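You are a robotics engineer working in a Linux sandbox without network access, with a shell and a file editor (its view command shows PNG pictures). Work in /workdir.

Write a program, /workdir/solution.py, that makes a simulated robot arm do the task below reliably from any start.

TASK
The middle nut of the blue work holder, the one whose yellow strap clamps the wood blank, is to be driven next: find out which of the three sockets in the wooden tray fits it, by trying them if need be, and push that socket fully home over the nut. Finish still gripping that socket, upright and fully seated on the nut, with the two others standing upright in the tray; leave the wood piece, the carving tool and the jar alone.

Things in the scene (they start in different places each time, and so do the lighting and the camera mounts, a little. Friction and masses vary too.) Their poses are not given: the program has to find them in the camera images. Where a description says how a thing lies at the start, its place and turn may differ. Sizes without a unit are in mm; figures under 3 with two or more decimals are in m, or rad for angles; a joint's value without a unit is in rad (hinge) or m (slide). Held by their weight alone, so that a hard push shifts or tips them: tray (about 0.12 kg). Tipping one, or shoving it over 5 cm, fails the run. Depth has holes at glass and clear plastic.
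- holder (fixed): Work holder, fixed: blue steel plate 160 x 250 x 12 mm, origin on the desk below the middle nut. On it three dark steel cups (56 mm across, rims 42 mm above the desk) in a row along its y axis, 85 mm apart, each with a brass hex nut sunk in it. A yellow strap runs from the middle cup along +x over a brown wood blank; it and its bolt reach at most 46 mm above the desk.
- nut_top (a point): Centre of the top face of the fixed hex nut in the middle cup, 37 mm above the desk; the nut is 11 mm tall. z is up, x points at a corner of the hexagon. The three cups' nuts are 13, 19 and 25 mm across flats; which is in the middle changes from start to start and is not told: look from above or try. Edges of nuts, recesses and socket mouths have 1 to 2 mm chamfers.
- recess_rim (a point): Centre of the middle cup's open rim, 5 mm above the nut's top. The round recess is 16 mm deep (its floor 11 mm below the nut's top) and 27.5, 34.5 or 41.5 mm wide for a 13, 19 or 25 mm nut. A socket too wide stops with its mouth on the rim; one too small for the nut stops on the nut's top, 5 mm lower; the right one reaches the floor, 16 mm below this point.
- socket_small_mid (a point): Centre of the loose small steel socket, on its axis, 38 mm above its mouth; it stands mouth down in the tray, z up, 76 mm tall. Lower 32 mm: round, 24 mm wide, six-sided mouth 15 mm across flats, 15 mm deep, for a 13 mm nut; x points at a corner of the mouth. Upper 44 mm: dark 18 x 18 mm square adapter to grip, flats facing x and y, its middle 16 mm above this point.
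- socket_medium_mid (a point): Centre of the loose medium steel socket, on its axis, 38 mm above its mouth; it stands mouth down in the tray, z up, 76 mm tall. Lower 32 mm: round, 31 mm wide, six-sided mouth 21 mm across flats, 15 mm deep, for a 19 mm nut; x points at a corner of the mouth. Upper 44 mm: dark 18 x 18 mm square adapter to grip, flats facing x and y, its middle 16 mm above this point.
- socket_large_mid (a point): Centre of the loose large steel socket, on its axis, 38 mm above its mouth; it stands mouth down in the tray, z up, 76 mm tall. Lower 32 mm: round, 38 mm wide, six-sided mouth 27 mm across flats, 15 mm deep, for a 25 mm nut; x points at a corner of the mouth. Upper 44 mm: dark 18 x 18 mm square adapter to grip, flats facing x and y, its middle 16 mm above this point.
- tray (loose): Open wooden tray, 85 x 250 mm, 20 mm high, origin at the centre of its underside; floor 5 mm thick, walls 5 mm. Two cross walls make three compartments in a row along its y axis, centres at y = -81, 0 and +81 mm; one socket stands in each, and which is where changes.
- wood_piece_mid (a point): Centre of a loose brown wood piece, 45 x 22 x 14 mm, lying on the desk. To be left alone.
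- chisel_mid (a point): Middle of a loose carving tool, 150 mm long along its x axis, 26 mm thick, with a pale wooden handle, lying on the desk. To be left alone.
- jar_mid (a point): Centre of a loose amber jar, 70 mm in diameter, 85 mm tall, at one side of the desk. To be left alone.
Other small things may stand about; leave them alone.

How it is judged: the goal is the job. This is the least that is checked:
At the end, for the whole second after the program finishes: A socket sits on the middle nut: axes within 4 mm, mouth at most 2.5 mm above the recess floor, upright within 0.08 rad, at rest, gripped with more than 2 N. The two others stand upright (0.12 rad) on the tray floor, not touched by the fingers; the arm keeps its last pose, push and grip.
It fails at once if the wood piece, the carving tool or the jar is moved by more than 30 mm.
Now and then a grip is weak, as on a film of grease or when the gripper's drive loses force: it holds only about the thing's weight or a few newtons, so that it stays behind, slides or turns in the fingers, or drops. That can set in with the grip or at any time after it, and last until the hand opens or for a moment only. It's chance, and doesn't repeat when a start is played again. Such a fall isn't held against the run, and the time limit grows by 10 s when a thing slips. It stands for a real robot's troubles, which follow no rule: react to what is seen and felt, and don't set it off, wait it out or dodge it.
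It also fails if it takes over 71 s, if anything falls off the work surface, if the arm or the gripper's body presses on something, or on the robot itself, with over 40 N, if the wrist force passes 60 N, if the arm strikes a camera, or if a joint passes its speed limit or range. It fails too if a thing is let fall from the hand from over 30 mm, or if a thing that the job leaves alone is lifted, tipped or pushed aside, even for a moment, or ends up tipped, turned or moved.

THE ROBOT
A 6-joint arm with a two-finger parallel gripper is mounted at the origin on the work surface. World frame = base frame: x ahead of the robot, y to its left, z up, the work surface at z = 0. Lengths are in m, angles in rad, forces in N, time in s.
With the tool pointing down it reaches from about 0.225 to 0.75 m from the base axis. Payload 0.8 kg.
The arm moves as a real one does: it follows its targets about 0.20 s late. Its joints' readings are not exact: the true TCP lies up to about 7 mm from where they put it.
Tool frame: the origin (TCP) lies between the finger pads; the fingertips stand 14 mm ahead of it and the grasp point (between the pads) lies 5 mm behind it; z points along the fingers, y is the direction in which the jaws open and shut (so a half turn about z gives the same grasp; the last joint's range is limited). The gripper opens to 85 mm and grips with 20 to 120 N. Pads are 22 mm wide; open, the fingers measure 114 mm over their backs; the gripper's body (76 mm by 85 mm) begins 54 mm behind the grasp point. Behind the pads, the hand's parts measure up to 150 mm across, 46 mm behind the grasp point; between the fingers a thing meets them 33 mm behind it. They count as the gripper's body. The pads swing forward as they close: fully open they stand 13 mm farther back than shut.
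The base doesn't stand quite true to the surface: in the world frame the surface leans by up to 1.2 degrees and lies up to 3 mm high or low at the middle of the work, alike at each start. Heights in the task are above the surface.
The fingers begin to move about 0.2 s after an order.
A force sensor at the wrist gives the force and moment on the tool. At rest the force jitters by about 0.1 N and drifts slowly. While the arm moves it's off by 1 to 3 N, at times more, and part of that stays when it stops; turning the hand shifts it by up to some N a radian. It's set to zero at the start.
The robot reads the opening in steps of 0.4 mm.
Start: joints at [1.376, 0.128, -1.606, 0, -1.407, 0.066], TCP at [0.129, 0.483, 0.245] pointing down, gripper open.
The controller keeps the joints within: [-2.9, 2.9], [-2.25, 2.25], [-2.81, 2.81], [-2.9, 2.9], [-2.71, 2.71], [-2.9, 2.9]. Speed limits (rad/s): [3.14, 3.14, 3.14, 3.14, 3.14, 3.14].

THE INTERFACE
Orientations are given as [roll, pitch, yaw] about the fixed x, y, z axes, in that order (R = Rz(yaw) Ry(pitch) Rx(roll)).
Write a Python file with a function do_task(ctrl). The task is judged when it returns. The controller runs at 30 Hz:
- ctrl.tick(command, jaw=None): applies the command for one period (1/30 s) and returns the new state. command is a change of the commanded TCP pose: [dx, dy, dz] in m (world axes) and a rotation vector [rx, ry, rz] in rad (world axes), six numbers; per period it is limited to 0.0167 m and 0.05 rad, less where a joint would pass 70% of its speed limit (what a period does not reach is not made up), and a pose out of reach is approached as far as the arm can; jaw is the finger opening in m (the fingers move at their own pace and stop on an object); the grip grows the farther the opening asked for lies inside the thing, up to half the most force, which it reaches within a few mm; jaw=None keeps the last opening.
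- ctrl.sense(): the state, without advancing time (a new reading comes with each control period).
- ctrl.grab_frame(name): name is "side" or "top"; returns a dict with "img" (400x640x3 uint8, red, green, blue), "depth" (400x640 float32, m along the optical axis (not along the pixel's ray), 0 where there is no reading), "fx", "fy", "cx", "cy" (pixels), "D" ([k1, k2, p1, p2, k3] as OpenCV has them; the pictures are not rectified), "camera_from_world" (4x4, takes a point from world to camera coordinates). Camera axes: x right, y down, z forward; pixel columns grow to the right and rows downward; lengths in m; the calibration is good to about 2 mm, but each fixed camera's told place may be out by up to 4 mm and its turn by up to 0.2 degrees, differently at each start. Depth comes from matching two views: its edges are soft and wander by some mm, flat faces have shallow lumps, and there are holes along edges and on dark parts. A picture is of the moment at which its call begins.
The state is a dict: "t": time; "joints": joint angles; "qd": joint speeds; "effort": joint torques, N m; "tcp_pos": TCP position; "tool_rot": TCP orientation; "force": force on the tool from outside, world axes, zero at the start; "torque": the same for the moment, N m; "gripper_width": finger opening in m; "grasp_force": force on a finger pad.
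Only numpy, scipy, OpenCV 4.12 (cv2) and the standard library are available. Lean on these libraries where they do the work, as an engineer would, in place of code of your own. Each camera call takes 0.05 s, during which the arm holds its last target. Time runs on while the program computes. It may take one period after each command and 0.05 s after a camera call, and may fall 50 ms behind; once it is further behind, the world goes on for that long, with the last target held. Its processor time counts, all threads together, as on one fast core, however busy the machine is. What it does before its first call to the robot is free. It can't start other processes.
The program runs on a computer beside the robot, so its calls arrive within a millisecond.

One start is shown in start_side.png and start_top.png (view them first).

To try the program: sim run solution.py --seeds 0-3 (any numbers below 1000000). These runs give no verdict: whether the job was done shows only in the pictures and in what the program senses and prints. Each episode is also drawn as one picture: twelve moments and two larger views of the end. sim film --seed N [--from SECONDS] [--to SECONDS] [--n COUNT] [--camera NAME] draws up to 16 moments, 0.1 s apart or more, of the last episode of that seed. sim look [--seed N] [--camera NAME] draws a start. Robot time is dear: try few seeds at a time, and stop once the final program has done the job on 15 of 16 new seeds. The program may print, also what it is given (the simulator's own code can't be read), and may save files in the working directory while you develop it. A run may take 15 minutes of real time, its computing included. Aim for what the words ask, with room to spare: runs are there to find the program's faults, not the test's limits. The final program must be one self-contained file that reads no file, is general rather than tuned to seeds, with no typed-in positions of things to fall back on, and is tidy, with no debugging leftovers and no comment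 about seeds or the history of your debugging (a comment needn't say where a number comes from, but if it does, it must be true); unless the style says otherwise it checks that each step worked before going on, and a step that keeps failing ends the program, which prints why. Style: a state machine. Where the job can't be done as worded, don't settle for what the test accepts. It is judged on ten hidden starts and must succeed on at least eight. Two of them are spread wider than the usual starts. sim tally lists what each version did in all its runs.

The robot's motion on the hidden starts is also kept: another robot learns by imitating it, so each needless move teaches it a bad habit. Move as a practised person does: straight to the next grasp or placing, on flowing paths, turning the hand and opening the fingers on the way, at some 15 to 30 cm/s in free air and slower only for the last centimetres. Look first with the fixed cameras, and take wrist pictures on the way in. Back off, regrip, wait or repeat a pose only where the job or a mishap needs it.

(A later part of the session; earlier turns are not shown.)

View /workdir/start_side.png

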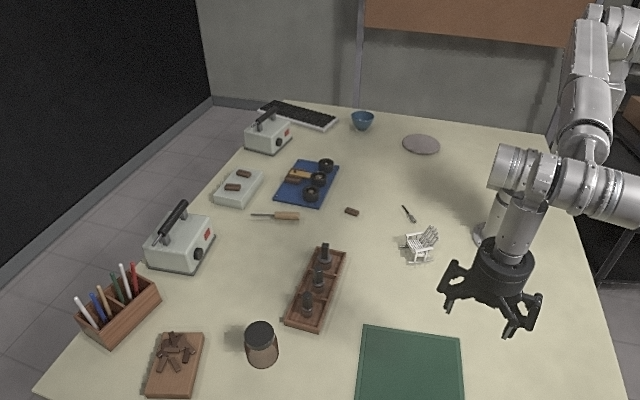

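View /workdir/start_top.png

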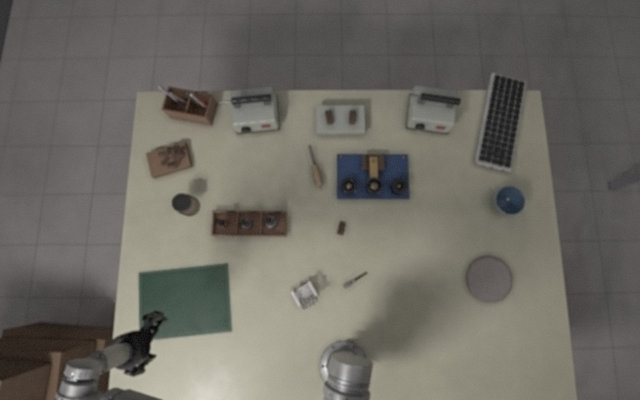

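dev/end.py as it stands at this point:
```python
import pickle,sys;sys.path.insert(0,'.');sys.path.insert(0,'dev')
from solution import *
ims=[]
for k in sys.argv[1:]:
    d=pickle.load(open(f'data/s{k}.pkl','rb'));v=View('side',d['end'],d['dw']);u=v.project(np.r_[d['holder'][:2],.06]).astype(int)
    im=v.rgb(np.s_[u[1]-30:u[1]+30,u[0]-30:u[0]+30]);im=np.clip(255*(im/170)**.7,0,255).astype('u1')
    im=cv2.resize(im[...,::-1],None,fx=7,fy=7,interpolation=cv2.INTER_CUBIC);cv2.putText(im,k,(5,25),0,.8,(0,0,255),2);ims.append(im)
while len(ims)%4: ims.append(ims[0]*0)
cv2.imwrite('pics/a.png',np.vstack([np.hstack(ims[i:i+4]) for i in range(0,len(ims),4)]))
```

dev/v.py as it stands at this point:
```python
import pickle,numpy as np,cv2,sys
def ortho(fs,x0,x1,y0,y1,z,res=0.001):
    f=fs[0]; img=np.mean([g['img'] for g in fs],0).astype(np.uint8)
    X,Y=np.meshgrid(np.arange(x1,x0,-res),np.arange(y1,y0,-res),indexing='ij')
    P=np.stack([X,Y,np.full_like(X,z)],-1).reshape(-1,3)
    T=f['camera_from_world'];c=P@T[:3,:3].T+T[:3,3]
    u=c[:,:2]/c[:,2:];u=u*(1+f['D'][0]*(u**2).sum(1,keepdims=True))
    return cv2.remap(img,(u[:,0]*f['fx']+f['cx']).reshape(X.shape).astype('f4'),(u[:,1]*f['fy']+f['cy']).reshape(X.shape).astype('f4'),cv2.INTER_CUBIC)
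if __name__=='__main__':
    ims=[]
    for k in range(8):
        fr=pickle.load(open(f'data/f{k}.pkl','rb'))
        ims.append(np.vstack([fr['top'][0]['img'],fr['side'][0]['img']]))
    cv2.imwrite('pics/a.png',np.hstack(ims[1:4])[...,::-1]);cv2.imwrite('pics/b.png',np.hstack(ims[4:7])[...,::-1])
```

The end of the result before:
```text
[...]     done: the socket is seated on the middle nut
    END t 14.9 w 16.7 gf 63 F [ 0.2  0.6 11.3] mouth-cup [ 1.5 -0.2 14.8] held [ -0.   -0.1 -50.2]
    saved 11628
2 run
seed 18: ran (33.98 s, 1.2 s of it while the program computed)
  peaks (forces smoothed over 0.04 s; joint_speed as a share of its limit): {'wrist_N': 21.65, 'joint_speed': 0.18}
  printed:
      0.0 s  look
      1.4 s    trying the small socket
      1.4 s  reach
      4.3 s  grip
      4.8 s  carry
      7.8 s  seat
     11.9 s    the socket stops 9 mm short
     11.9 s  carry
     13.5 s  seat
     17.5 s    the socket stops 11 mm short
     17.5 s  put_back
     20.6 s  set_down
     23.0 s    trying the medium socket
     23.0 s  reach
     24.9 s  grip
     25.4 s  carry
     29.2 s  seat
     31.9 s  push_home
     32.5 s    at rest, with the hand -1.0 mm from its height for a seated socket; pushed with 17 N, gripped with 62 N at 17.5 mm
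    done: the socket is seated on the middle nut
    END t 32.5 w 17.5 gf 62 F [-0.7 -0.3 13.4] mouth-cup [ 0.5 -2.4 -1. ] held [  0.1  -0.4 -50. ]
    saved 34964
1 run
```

```bash
cd /workdir; sim run solution.py --seeds 200-207 | grep -Ev " s  (look|reach|grip|carry|seat|push_home)$|printed"
```

```text
seed 200: ran (14.74 s, 0.99 s of it while the program computed)
  peaks (forces smoothed over 0.04 s; joint_speed as a share of its limit): {'wrist_N': 17.47, 'joint_speed': 0.26}
      1.4 s    trying the large socket
     13.4 s    at rest, with the hand +3.0 mm from its height for a seated socket; pushed with 12 N, gripped with 60 N at 17.1 mm
    done: the socket is seated on the middle nut
seed 201: ran (13.17 s, 0.92 s of it while the program computed)
  peaks (forces smoothed over 0.04 s; joint_speed as a share of its limit): {'wrist_N': 24.09, 'joint_speed': 0.25}
      1.3 s    trying the medium socket
     11.9 s    at rest, with the hand -0.9 mm from its height for a seated socket; pushed with 16 N, gripped with 61 N at 17.5 mm
    done: the socket is seated on the middle nut
seed 202: ran (15.58 s, 0.93 s of it while the program computed)
  peaks (forces smoothed over 0.04 s; joint_speed as a share of its limit): {'wrist_N': 22.87, 'joint_speed': 0.29}
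      1.3 s    trying the small socket
     14.3 s    at rest, with the hand +1.2 mm from its height for a seated socket; pushed with 14 N, gripped with 61 N at 17.8 mm
    done: the socket is seated on the middle nut
seed 203: ran (14.56 s, 1.04 s of it while the program computed)
  peaks (forces smoothed over 0.04 s; joint_speed as a share of its limit): {'wrist_N': 19.37, 'joint_speed': 0.29}
      1.4 s    trying the small socket
     13.3 s    at rest, with the hand +0.4 mm from its height for a seated socket; pushed with 15 N, gripped with 60 N at 17.1 mm
    done: the socket is seated on the middle nut
seed 204: ran (14.48 s, 1.0 s of it while the program computed)
  peaks (forces smoothed over 0.04 s; joint_speed as a share of its limit): {'wrist_N': 25.75, 'joint_speed': 0.28}
      1.4 s    trying the medium socket
     13.2 s    at rest, with the hand -0.5 mm from its height for a seated socket; pushed with 17 N, gripped with 59 N at 18.6 mm
    done: the socket is seated on the middle nut
seed 205: ran (15.88 s, 1.07 s of it while the program computed)
  peaks (forces smoothed over 0.04 s; joint_speed as a share of its limit): {'wrist_N': 19.76, 'joint_speed': 0.3}
      1.5 s    trying the large socket
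     14.6 s    at rest, with the hand +0.6 mm from its height for a seated socket; pushed with 18 N, gripped with 60 N at 17.8 mm
    done: the socket is seated on the middle nut
seed 206: ran (14.32 s, 1.03 s of it while the program computed)
  peaks (forces smoothed over 0.04 s; joint_speed as a share of its limit): {'wrist_N': 18.53, 'joint_speed': 0.23}
      1.4 s    trying the large socket
     13.0 s    at rest, with the hand +1.3 mm from its height for a seated socket; pushed with 19 N, gripped with 61 N at 17.5 mm
    done: the socket is seated on the middle nut
seed 207: ran (12.72 s, 1.02 s of it while the program computed)
  peaks (forces smoothed over 0.04 s; joint_speed as a share of its limit): {'wrist_N': 24.38, 'joint_speed': 0.23}
      1.4 s    trying the small socket
     11.4 s    at rest, with the hand +0.5 mm from its height for a seated socket; pushed with 18 N, gripped with 59 N at 17.5 mm
    done: the socket is seated on the middle nut
seed 200 drawn, picture: /workdir/pics/film_80_200.png
seed 201 drawn, picture: /workdir/pics/film_80_201.png
seed 202 drawn, picture: /workdir/pics/film_80_202.png
seed 203 drawn, picture: /workdir/pics/film_80_203.png
seed 204 drawn, picture: /workdir/pics/film_80_204.png
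seed 205 drawn, picture: /workdir/pics/film_80_205.png
seed 206 drawn, picture: /workdir/pics/film_80_206.png
seed 207 drawn, picture: /workdir/pics/film_80_207.png
8 run
```

```bash
cd /workdir; sim run solution.py --seeds 208-215 | grep -Ev " s  (look|reach|grip|carry|seat|push_home)$|printed|drawn"
```

View /workdir/pics/film_80_200.png

```text
seed 208: ran (14.41 s, 0.86 s of it while the program computed)
  peaks (forces smoothed over 0.04 s; joint_speed as a share of its limit): {'wrist_N': 24.39, 'joint_speed': 0.29}
      1.3 s    trying the large socket
     13.1 s    at rest, with the hand -0.4 mm from its height for a seated socket; pushed with 14 N, gripped with 61 N at 18.2 mm
    done: the socket is seated on the middle nut
seed 209: ran (13.71 s, 0.89 s of it while the program computed)
  peaks (forces smoothed over 0.04 s; joint_speed as a share of its limit): {'wrist_N': 18.89, 'joint_speed': 0.3}
      1.3 s    trying the large socket
     12.4 s    at rest, with the hand +2.3 mm from its height for a seated socket; pushed with 15 N, gripped with 61 N at 17.5 mm
    done: the socket is seated on the middle nut
seed 210: ran (11.75 s, 0.78 s of it while the program computed)
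  peaks (forces smoothed over 0.04 s; joint_speed as a share of its limit): {'wrist_N': 30.8, 'joint_speed': 0.22}
      1.2 s    trying the medium socket
     10.4 s    at rest, with the hand -0.9 mm from its height for a seated socket; pushed with 20 N, gripped with 62 N at 17.5 mm
    done: the socket is seated on the middle nut
seed 211: ran (14.37 s, 0.46 s of it while the program computed)
  peaks (forces smoothed over 0.04 s; joint_speed as a share of its limit): {'wrist_N': 18.56, 'joint_speed': 0.28}
      0.9 s    trying the medium socket
     13.1 s    at rest, with the hand -0.4 mm from its height for a seated socket; pushed with 12 N, gripped with 61 N at 17.5 mm
    done: the socket is seated on the middle nut
seed 212: ran (17.39 s, 0.76 s of it while the program computed)
  peaks (forces smoothed over 0.04 s; joint_speed as a share of its limit): {'wrist_N': 17.83, 'joint_speed': 0.24}
      1.2 s    trying the medium socket
      5.6 s    the grip has gone weak in lifting
      5.6 s  set_down
     16.1 s    at rest, with the hand -5.0 mm from its height for a seated socket; pushed with 13 N, gripped with 67 N at 17.5 mm
    done: the socket is seated on the middle nut
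seed 213: ran (12.18 s, 1.02 s of it while the program computed)
  peaks (forces smoothed over 0.04 s; joint_speed as a share of its limit): {'wrist_N': 21.67, 'joint_speed': 0.19}
      1.4 s    trying the large socket
     10.9 s    at rest, with the hand +1.1 mm from its height for a seated socket; pushed with 15 N, gripped with 61 N at 17.5 mm
    done: the socket is seated on the middle nut
seed 214: ran (13.62 s, 0.94 s of it while the program computed)
  peaks (forces smoothed over 0.04 s; joint_speed as a share of its limit): {'wrist_N': 14.37, 'joint_speed': 0.32}
      1.3 s    trying the medium socket
     12.3 s    at rest, with the hand +0.8 mm from its height for a seated socket; pushed with 13 N, gripped with 61 N at 17.1 mm
    done: the socket is seated on the middle nut
seed 215: ran (12.82 s, 0.88 s of it while the program computed)
  peaks (forces smoothed over 0.04 s; joint_speed as a share of its limit): {'wrist_N': 20.48, 'joint_speed': 0.23}
      1.3 s    trying the small socket
     11.5 s    at rest, with the hand +0.3 mm from its height for a seated socket; pushed with 13 N, gripped with 56 N at 18.6 mm
    done: the socket is seated on the middle nut
8 run
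```

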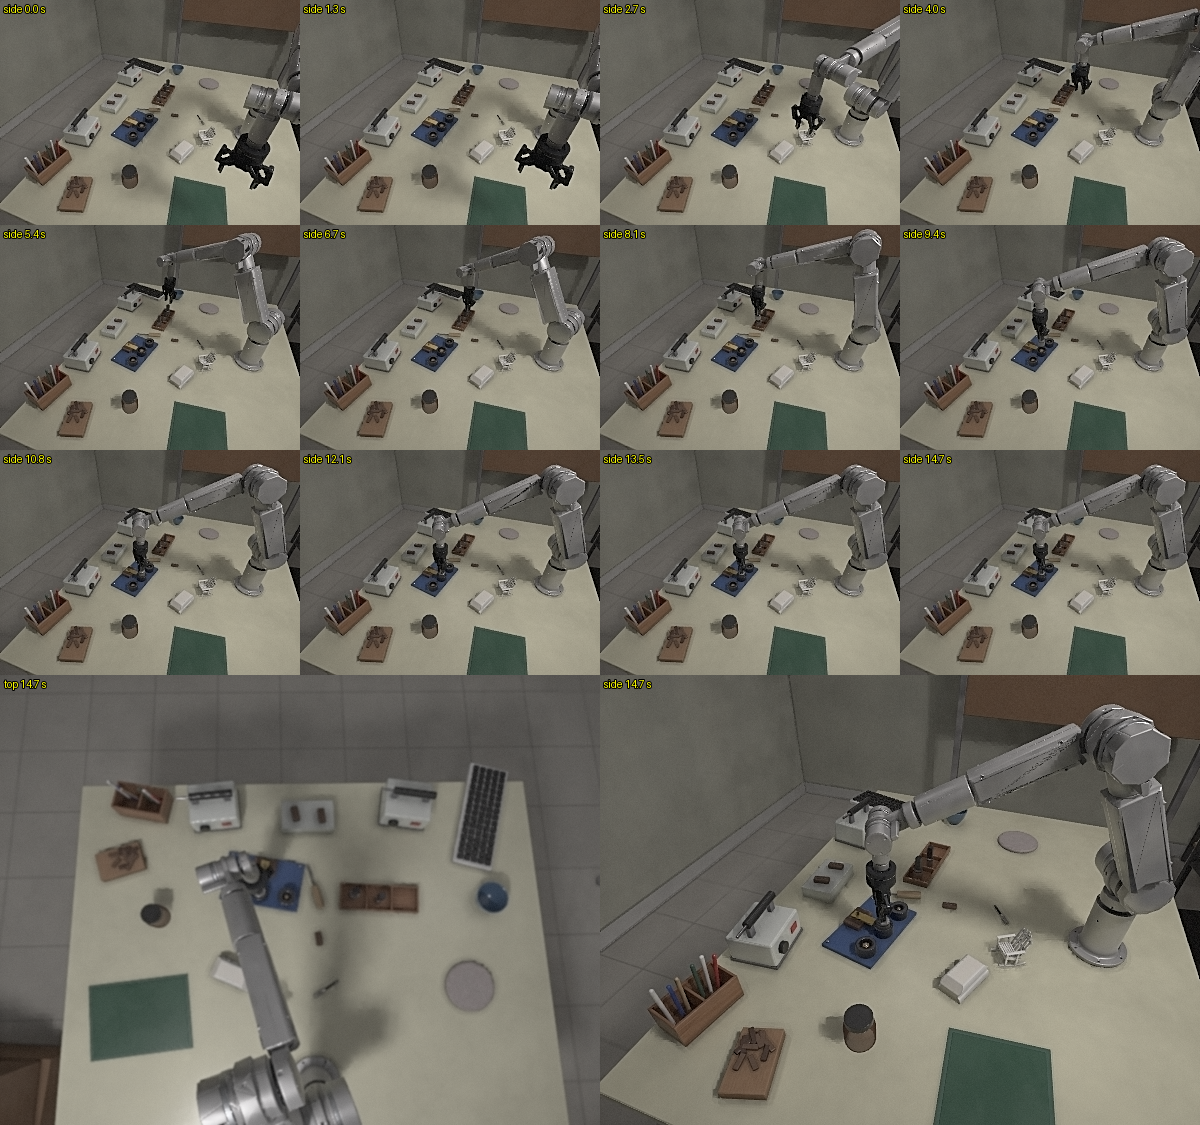

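```bash
cd /workdir; ls -t pics | head -10; python3 - <<'E'
import cv2,glob,numpy as np
ims=[]
for s in range(200,216):
    f=sorted(glob.glob(f'pics/film_*_{s}.png'))[-1];im=cv2.imread(f)[675:,600:]
    c=im[140:320,200:400];c=np.clip(255*(c/190.)**.8,0,255).astype('u1');c=cv2.resize(c,None,fx=2.4,fy=2.4,interpolation=cv2.INTER_CUBIC);cv2.putText(c,str(s),(5,25),0,.8,(0,0,255),2);ims.append(c)
cv2.imwrite('pics/a.png',np.vstack([np.hstack(ims[i:i+4]) for i in range(0,16,4)]))
E
sim film --seed 212 --from 4.8 --to 17 --n 16; sim tally | tail -12
```

View /workdir/pics/a.png

```text
film_88_215.png
film_88_214.png
film_88_213.png
film_88_212.png
film_88_211.png
film_88_210.png
film_88_209.png
film_88_208.png
film_80_207.png
film_80_206.png
picture: /workdir/pics/part_1_212.png
version 8, dev/w.py: 4 runs, on seeds 12-15; peak wrist force 23 N, highest fall 0 mm, largest shift of a thing to be left alone 0 mm
version 9, dev/w.py: 4 runs, on seeds 14-17; peak wrist force 27 N, highest fall 0 mm, largest shift of a thing to be left alone 0 mm
version 10, dev/w.py: 3 runs, on seeds 18-20; peak wrist force 24 N, highest fall 0 mm, largest shift of a thing to be left alone 0 mm
version 11, dev/w.py: 2 runs, on seeds 21-22; peak wrist force 21 N, highest fall 0 mm, largest shift of a thing to be left alone 0 mm
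version 12, dev/w.py: 1 runs, on seeds 23; peak wrist force 23 N, highest fall 0 mm, largest shift of a thing to be left alone 0 mm
version 13, solution.py: 8 runs, on seeds 100-107; peak wrist force 26 N, highest fall 0 mm, largest shift of a thing to be left alone 0 mm
version 14, dev/w.py: 1 runs, on seeds 107; peak wrist force 17 N, highest fall 0 mm, largest shift of a thing to be left alone 0 mm
version 15, dev/w.py: 1 runs, on seeds 107; peak wrist force 24 N, highest fall 0 mm, largest shift of a thing to be left alone 0 mm
version 16, dev/w.py: 1 runs, on seeds 107; peak wrist force 28 N, highest fall 0 mm, largest shift of a thing to be left alone 0 mm
version 17, dev/w.py: 2 runs, on seeds 21,23; peak wrist force 27 N, highest fall 0 mm, largest shift of a thing to be left alone 0 mm
version 18, dev/w.py: 1 runs, on seeds 18; peak wrist force 22 N, highest fall 0 mm, largest shift of a thing to be left alone 0 mm
version 19, solution.py as it stands: 16 runs, on seeds 200-215; peak wrist force 31 N, highest fall 0 mm, largest shift of a thing to be left alone 0 mm
```

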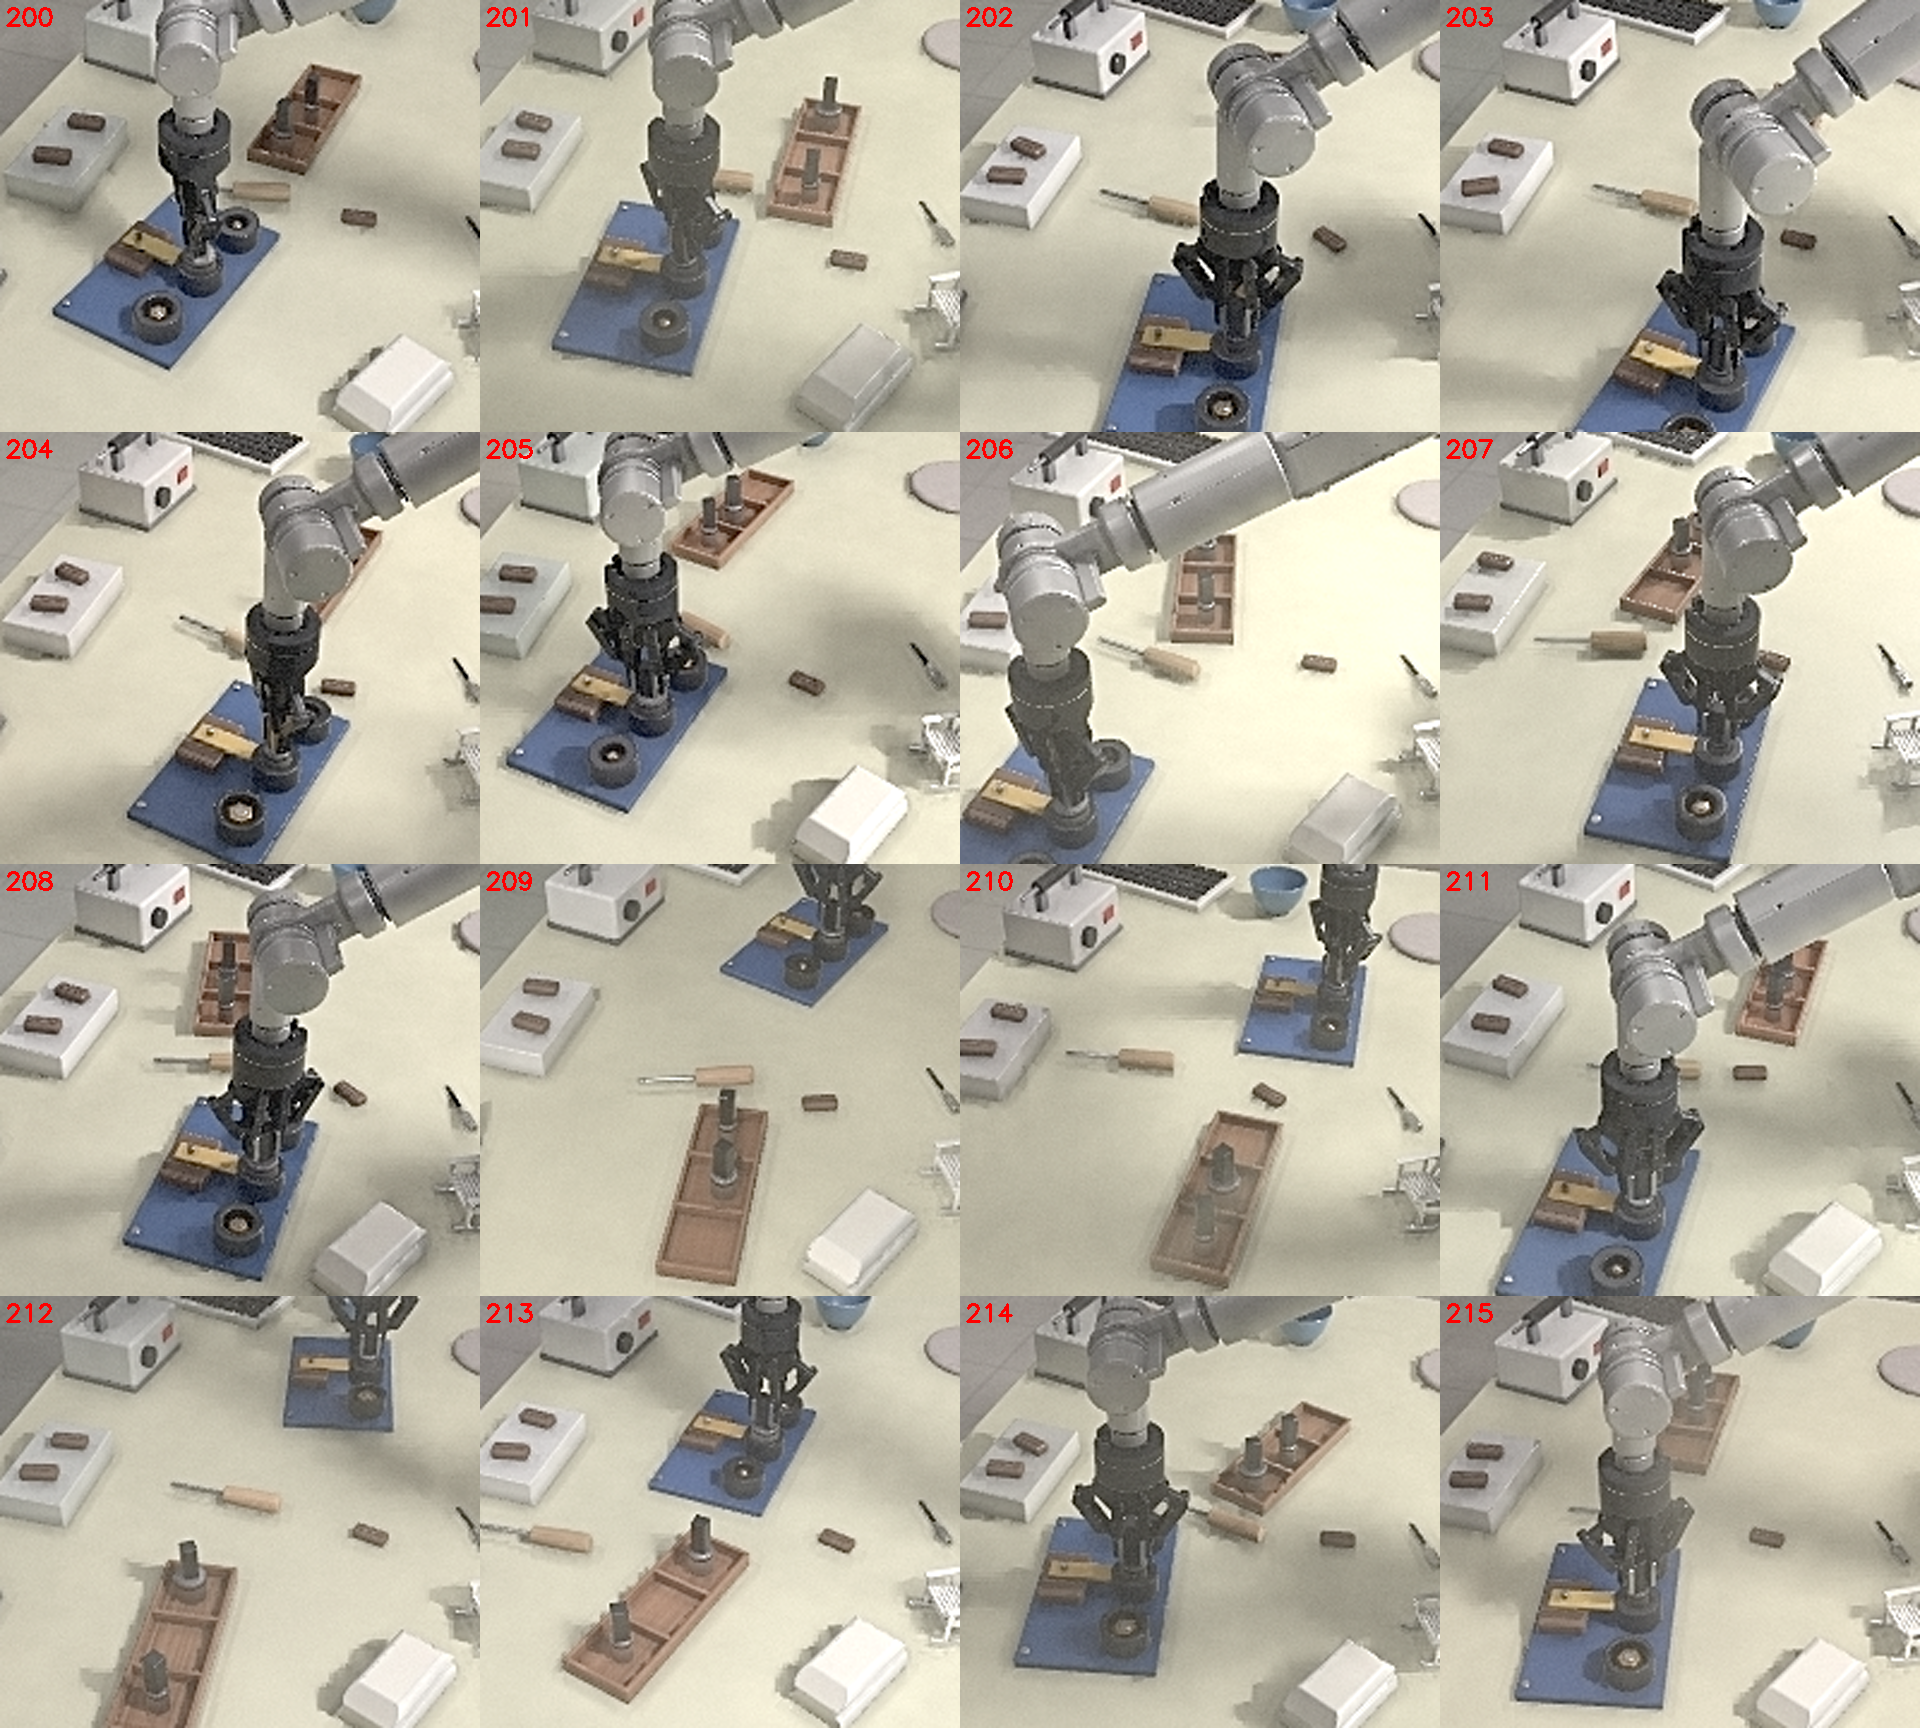

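View /workdir/pics/part_1_212.png

```bash
cd /workdir; sim tally | head -12; python3 - <<'E'
import cv2,numpy as np
o=[]
for s in (212,209,210,213):
    im=cv2.imread(f'pics/film_88_{s}.png')[675:,600:]
    cx,cy={212:(353,163),209:(346,168),210:(357,188),213:(318,196)}[s]
    c=im[cy-28:cy+28,cx-28:cx+28];c=np.clip(255*(c/160.)**.8,0,255).astype('u1');c=cv2.resize(c,None,fx=8,fy=8,interpolation=cv2.INTER_CUBIC);cv2.putText(c,str(s),(5,25),0,.8,(0,0,255),2);o.append(c)
cv2.imwrite('pics/b.png',np.hstack(o))
E
```

View /workdir/pics/b.png

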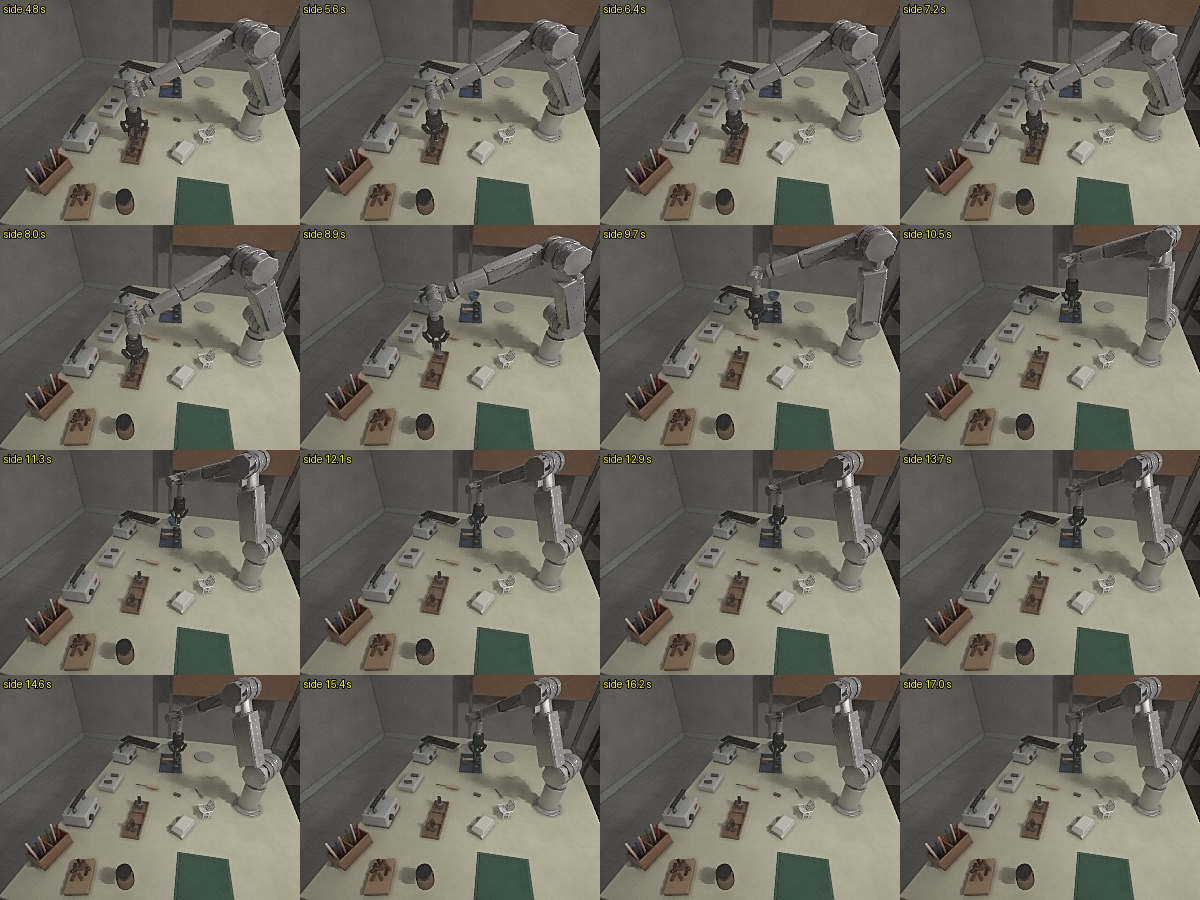

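```text
versions 1-7: 44 runs
version 8, dev/w.py: 4 runs, on seeds 12-15; peak wrist force 23 N, highest fall 0 mm, largest shift of a thing to be left alone 0 mm
version 9, dev/w.py: 4 runs, on seeds 14-17; peak wrist force 27 N, highest fall 0 mm, largest shift of a thing to be left alone 0 mm
version 10, dev/w.py: 3 runs, on seeds 18-20; peak wrist force 24 N, highest fall 0 mm, largest shift of a thing to be left alone 0 mm
version 11, dev/w.py: 2 runs, on seeds 21-22; peak wrist force 21 N, highest fall 0 mm, largest shift of a thing to be left alone 0 mm
version 12, dev/w.py: 1 runs, on seeds 23; peak wrist force 23 N, highest fall 0 mm, largest shift of a thing to be left alone 0 mm
version 13, solution.py: 8 runs, on seeds 100-107; peak wrist force 26 N, highest fall 0 mm, largest shift of a thing to be left alone 0 mm
version 14, dev/w.py: 1 runs, on seeds 107; peak wrist force 17 N, highest fall 0 mm, largest shift of a thing to be left alone 0 mm
version 15, dev/w.py: 1 runs, on seeds 107; peak wrist force 24 N, highest fall 0 mm, largest shift of a thing to be left alone 0 mm
version 16, dev/w.py: 1 runs, on seeds 107; peak wrist force 28 N, highest fall 0 mm, largest shift of a thing to be left alone 0 mm
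version 17, dev/w.py: 2 runs, on seeds 21,23; peak wrist force 27 N, highest fall 0 mm, largest shift of a thing to be left alone 0 mm
version 18, dev/w.py: 1 runs, on seeds 18; peak wrist force 22 N, highest fall 0 mm, largest shift of a thing to be left alone 0 mm
```

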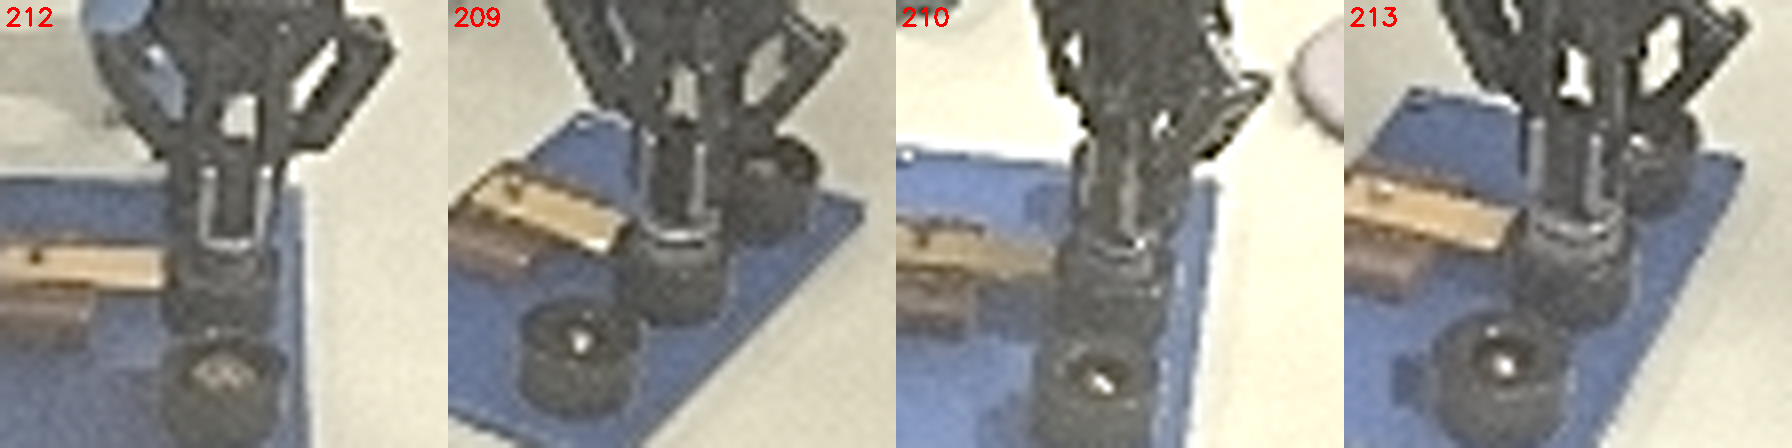

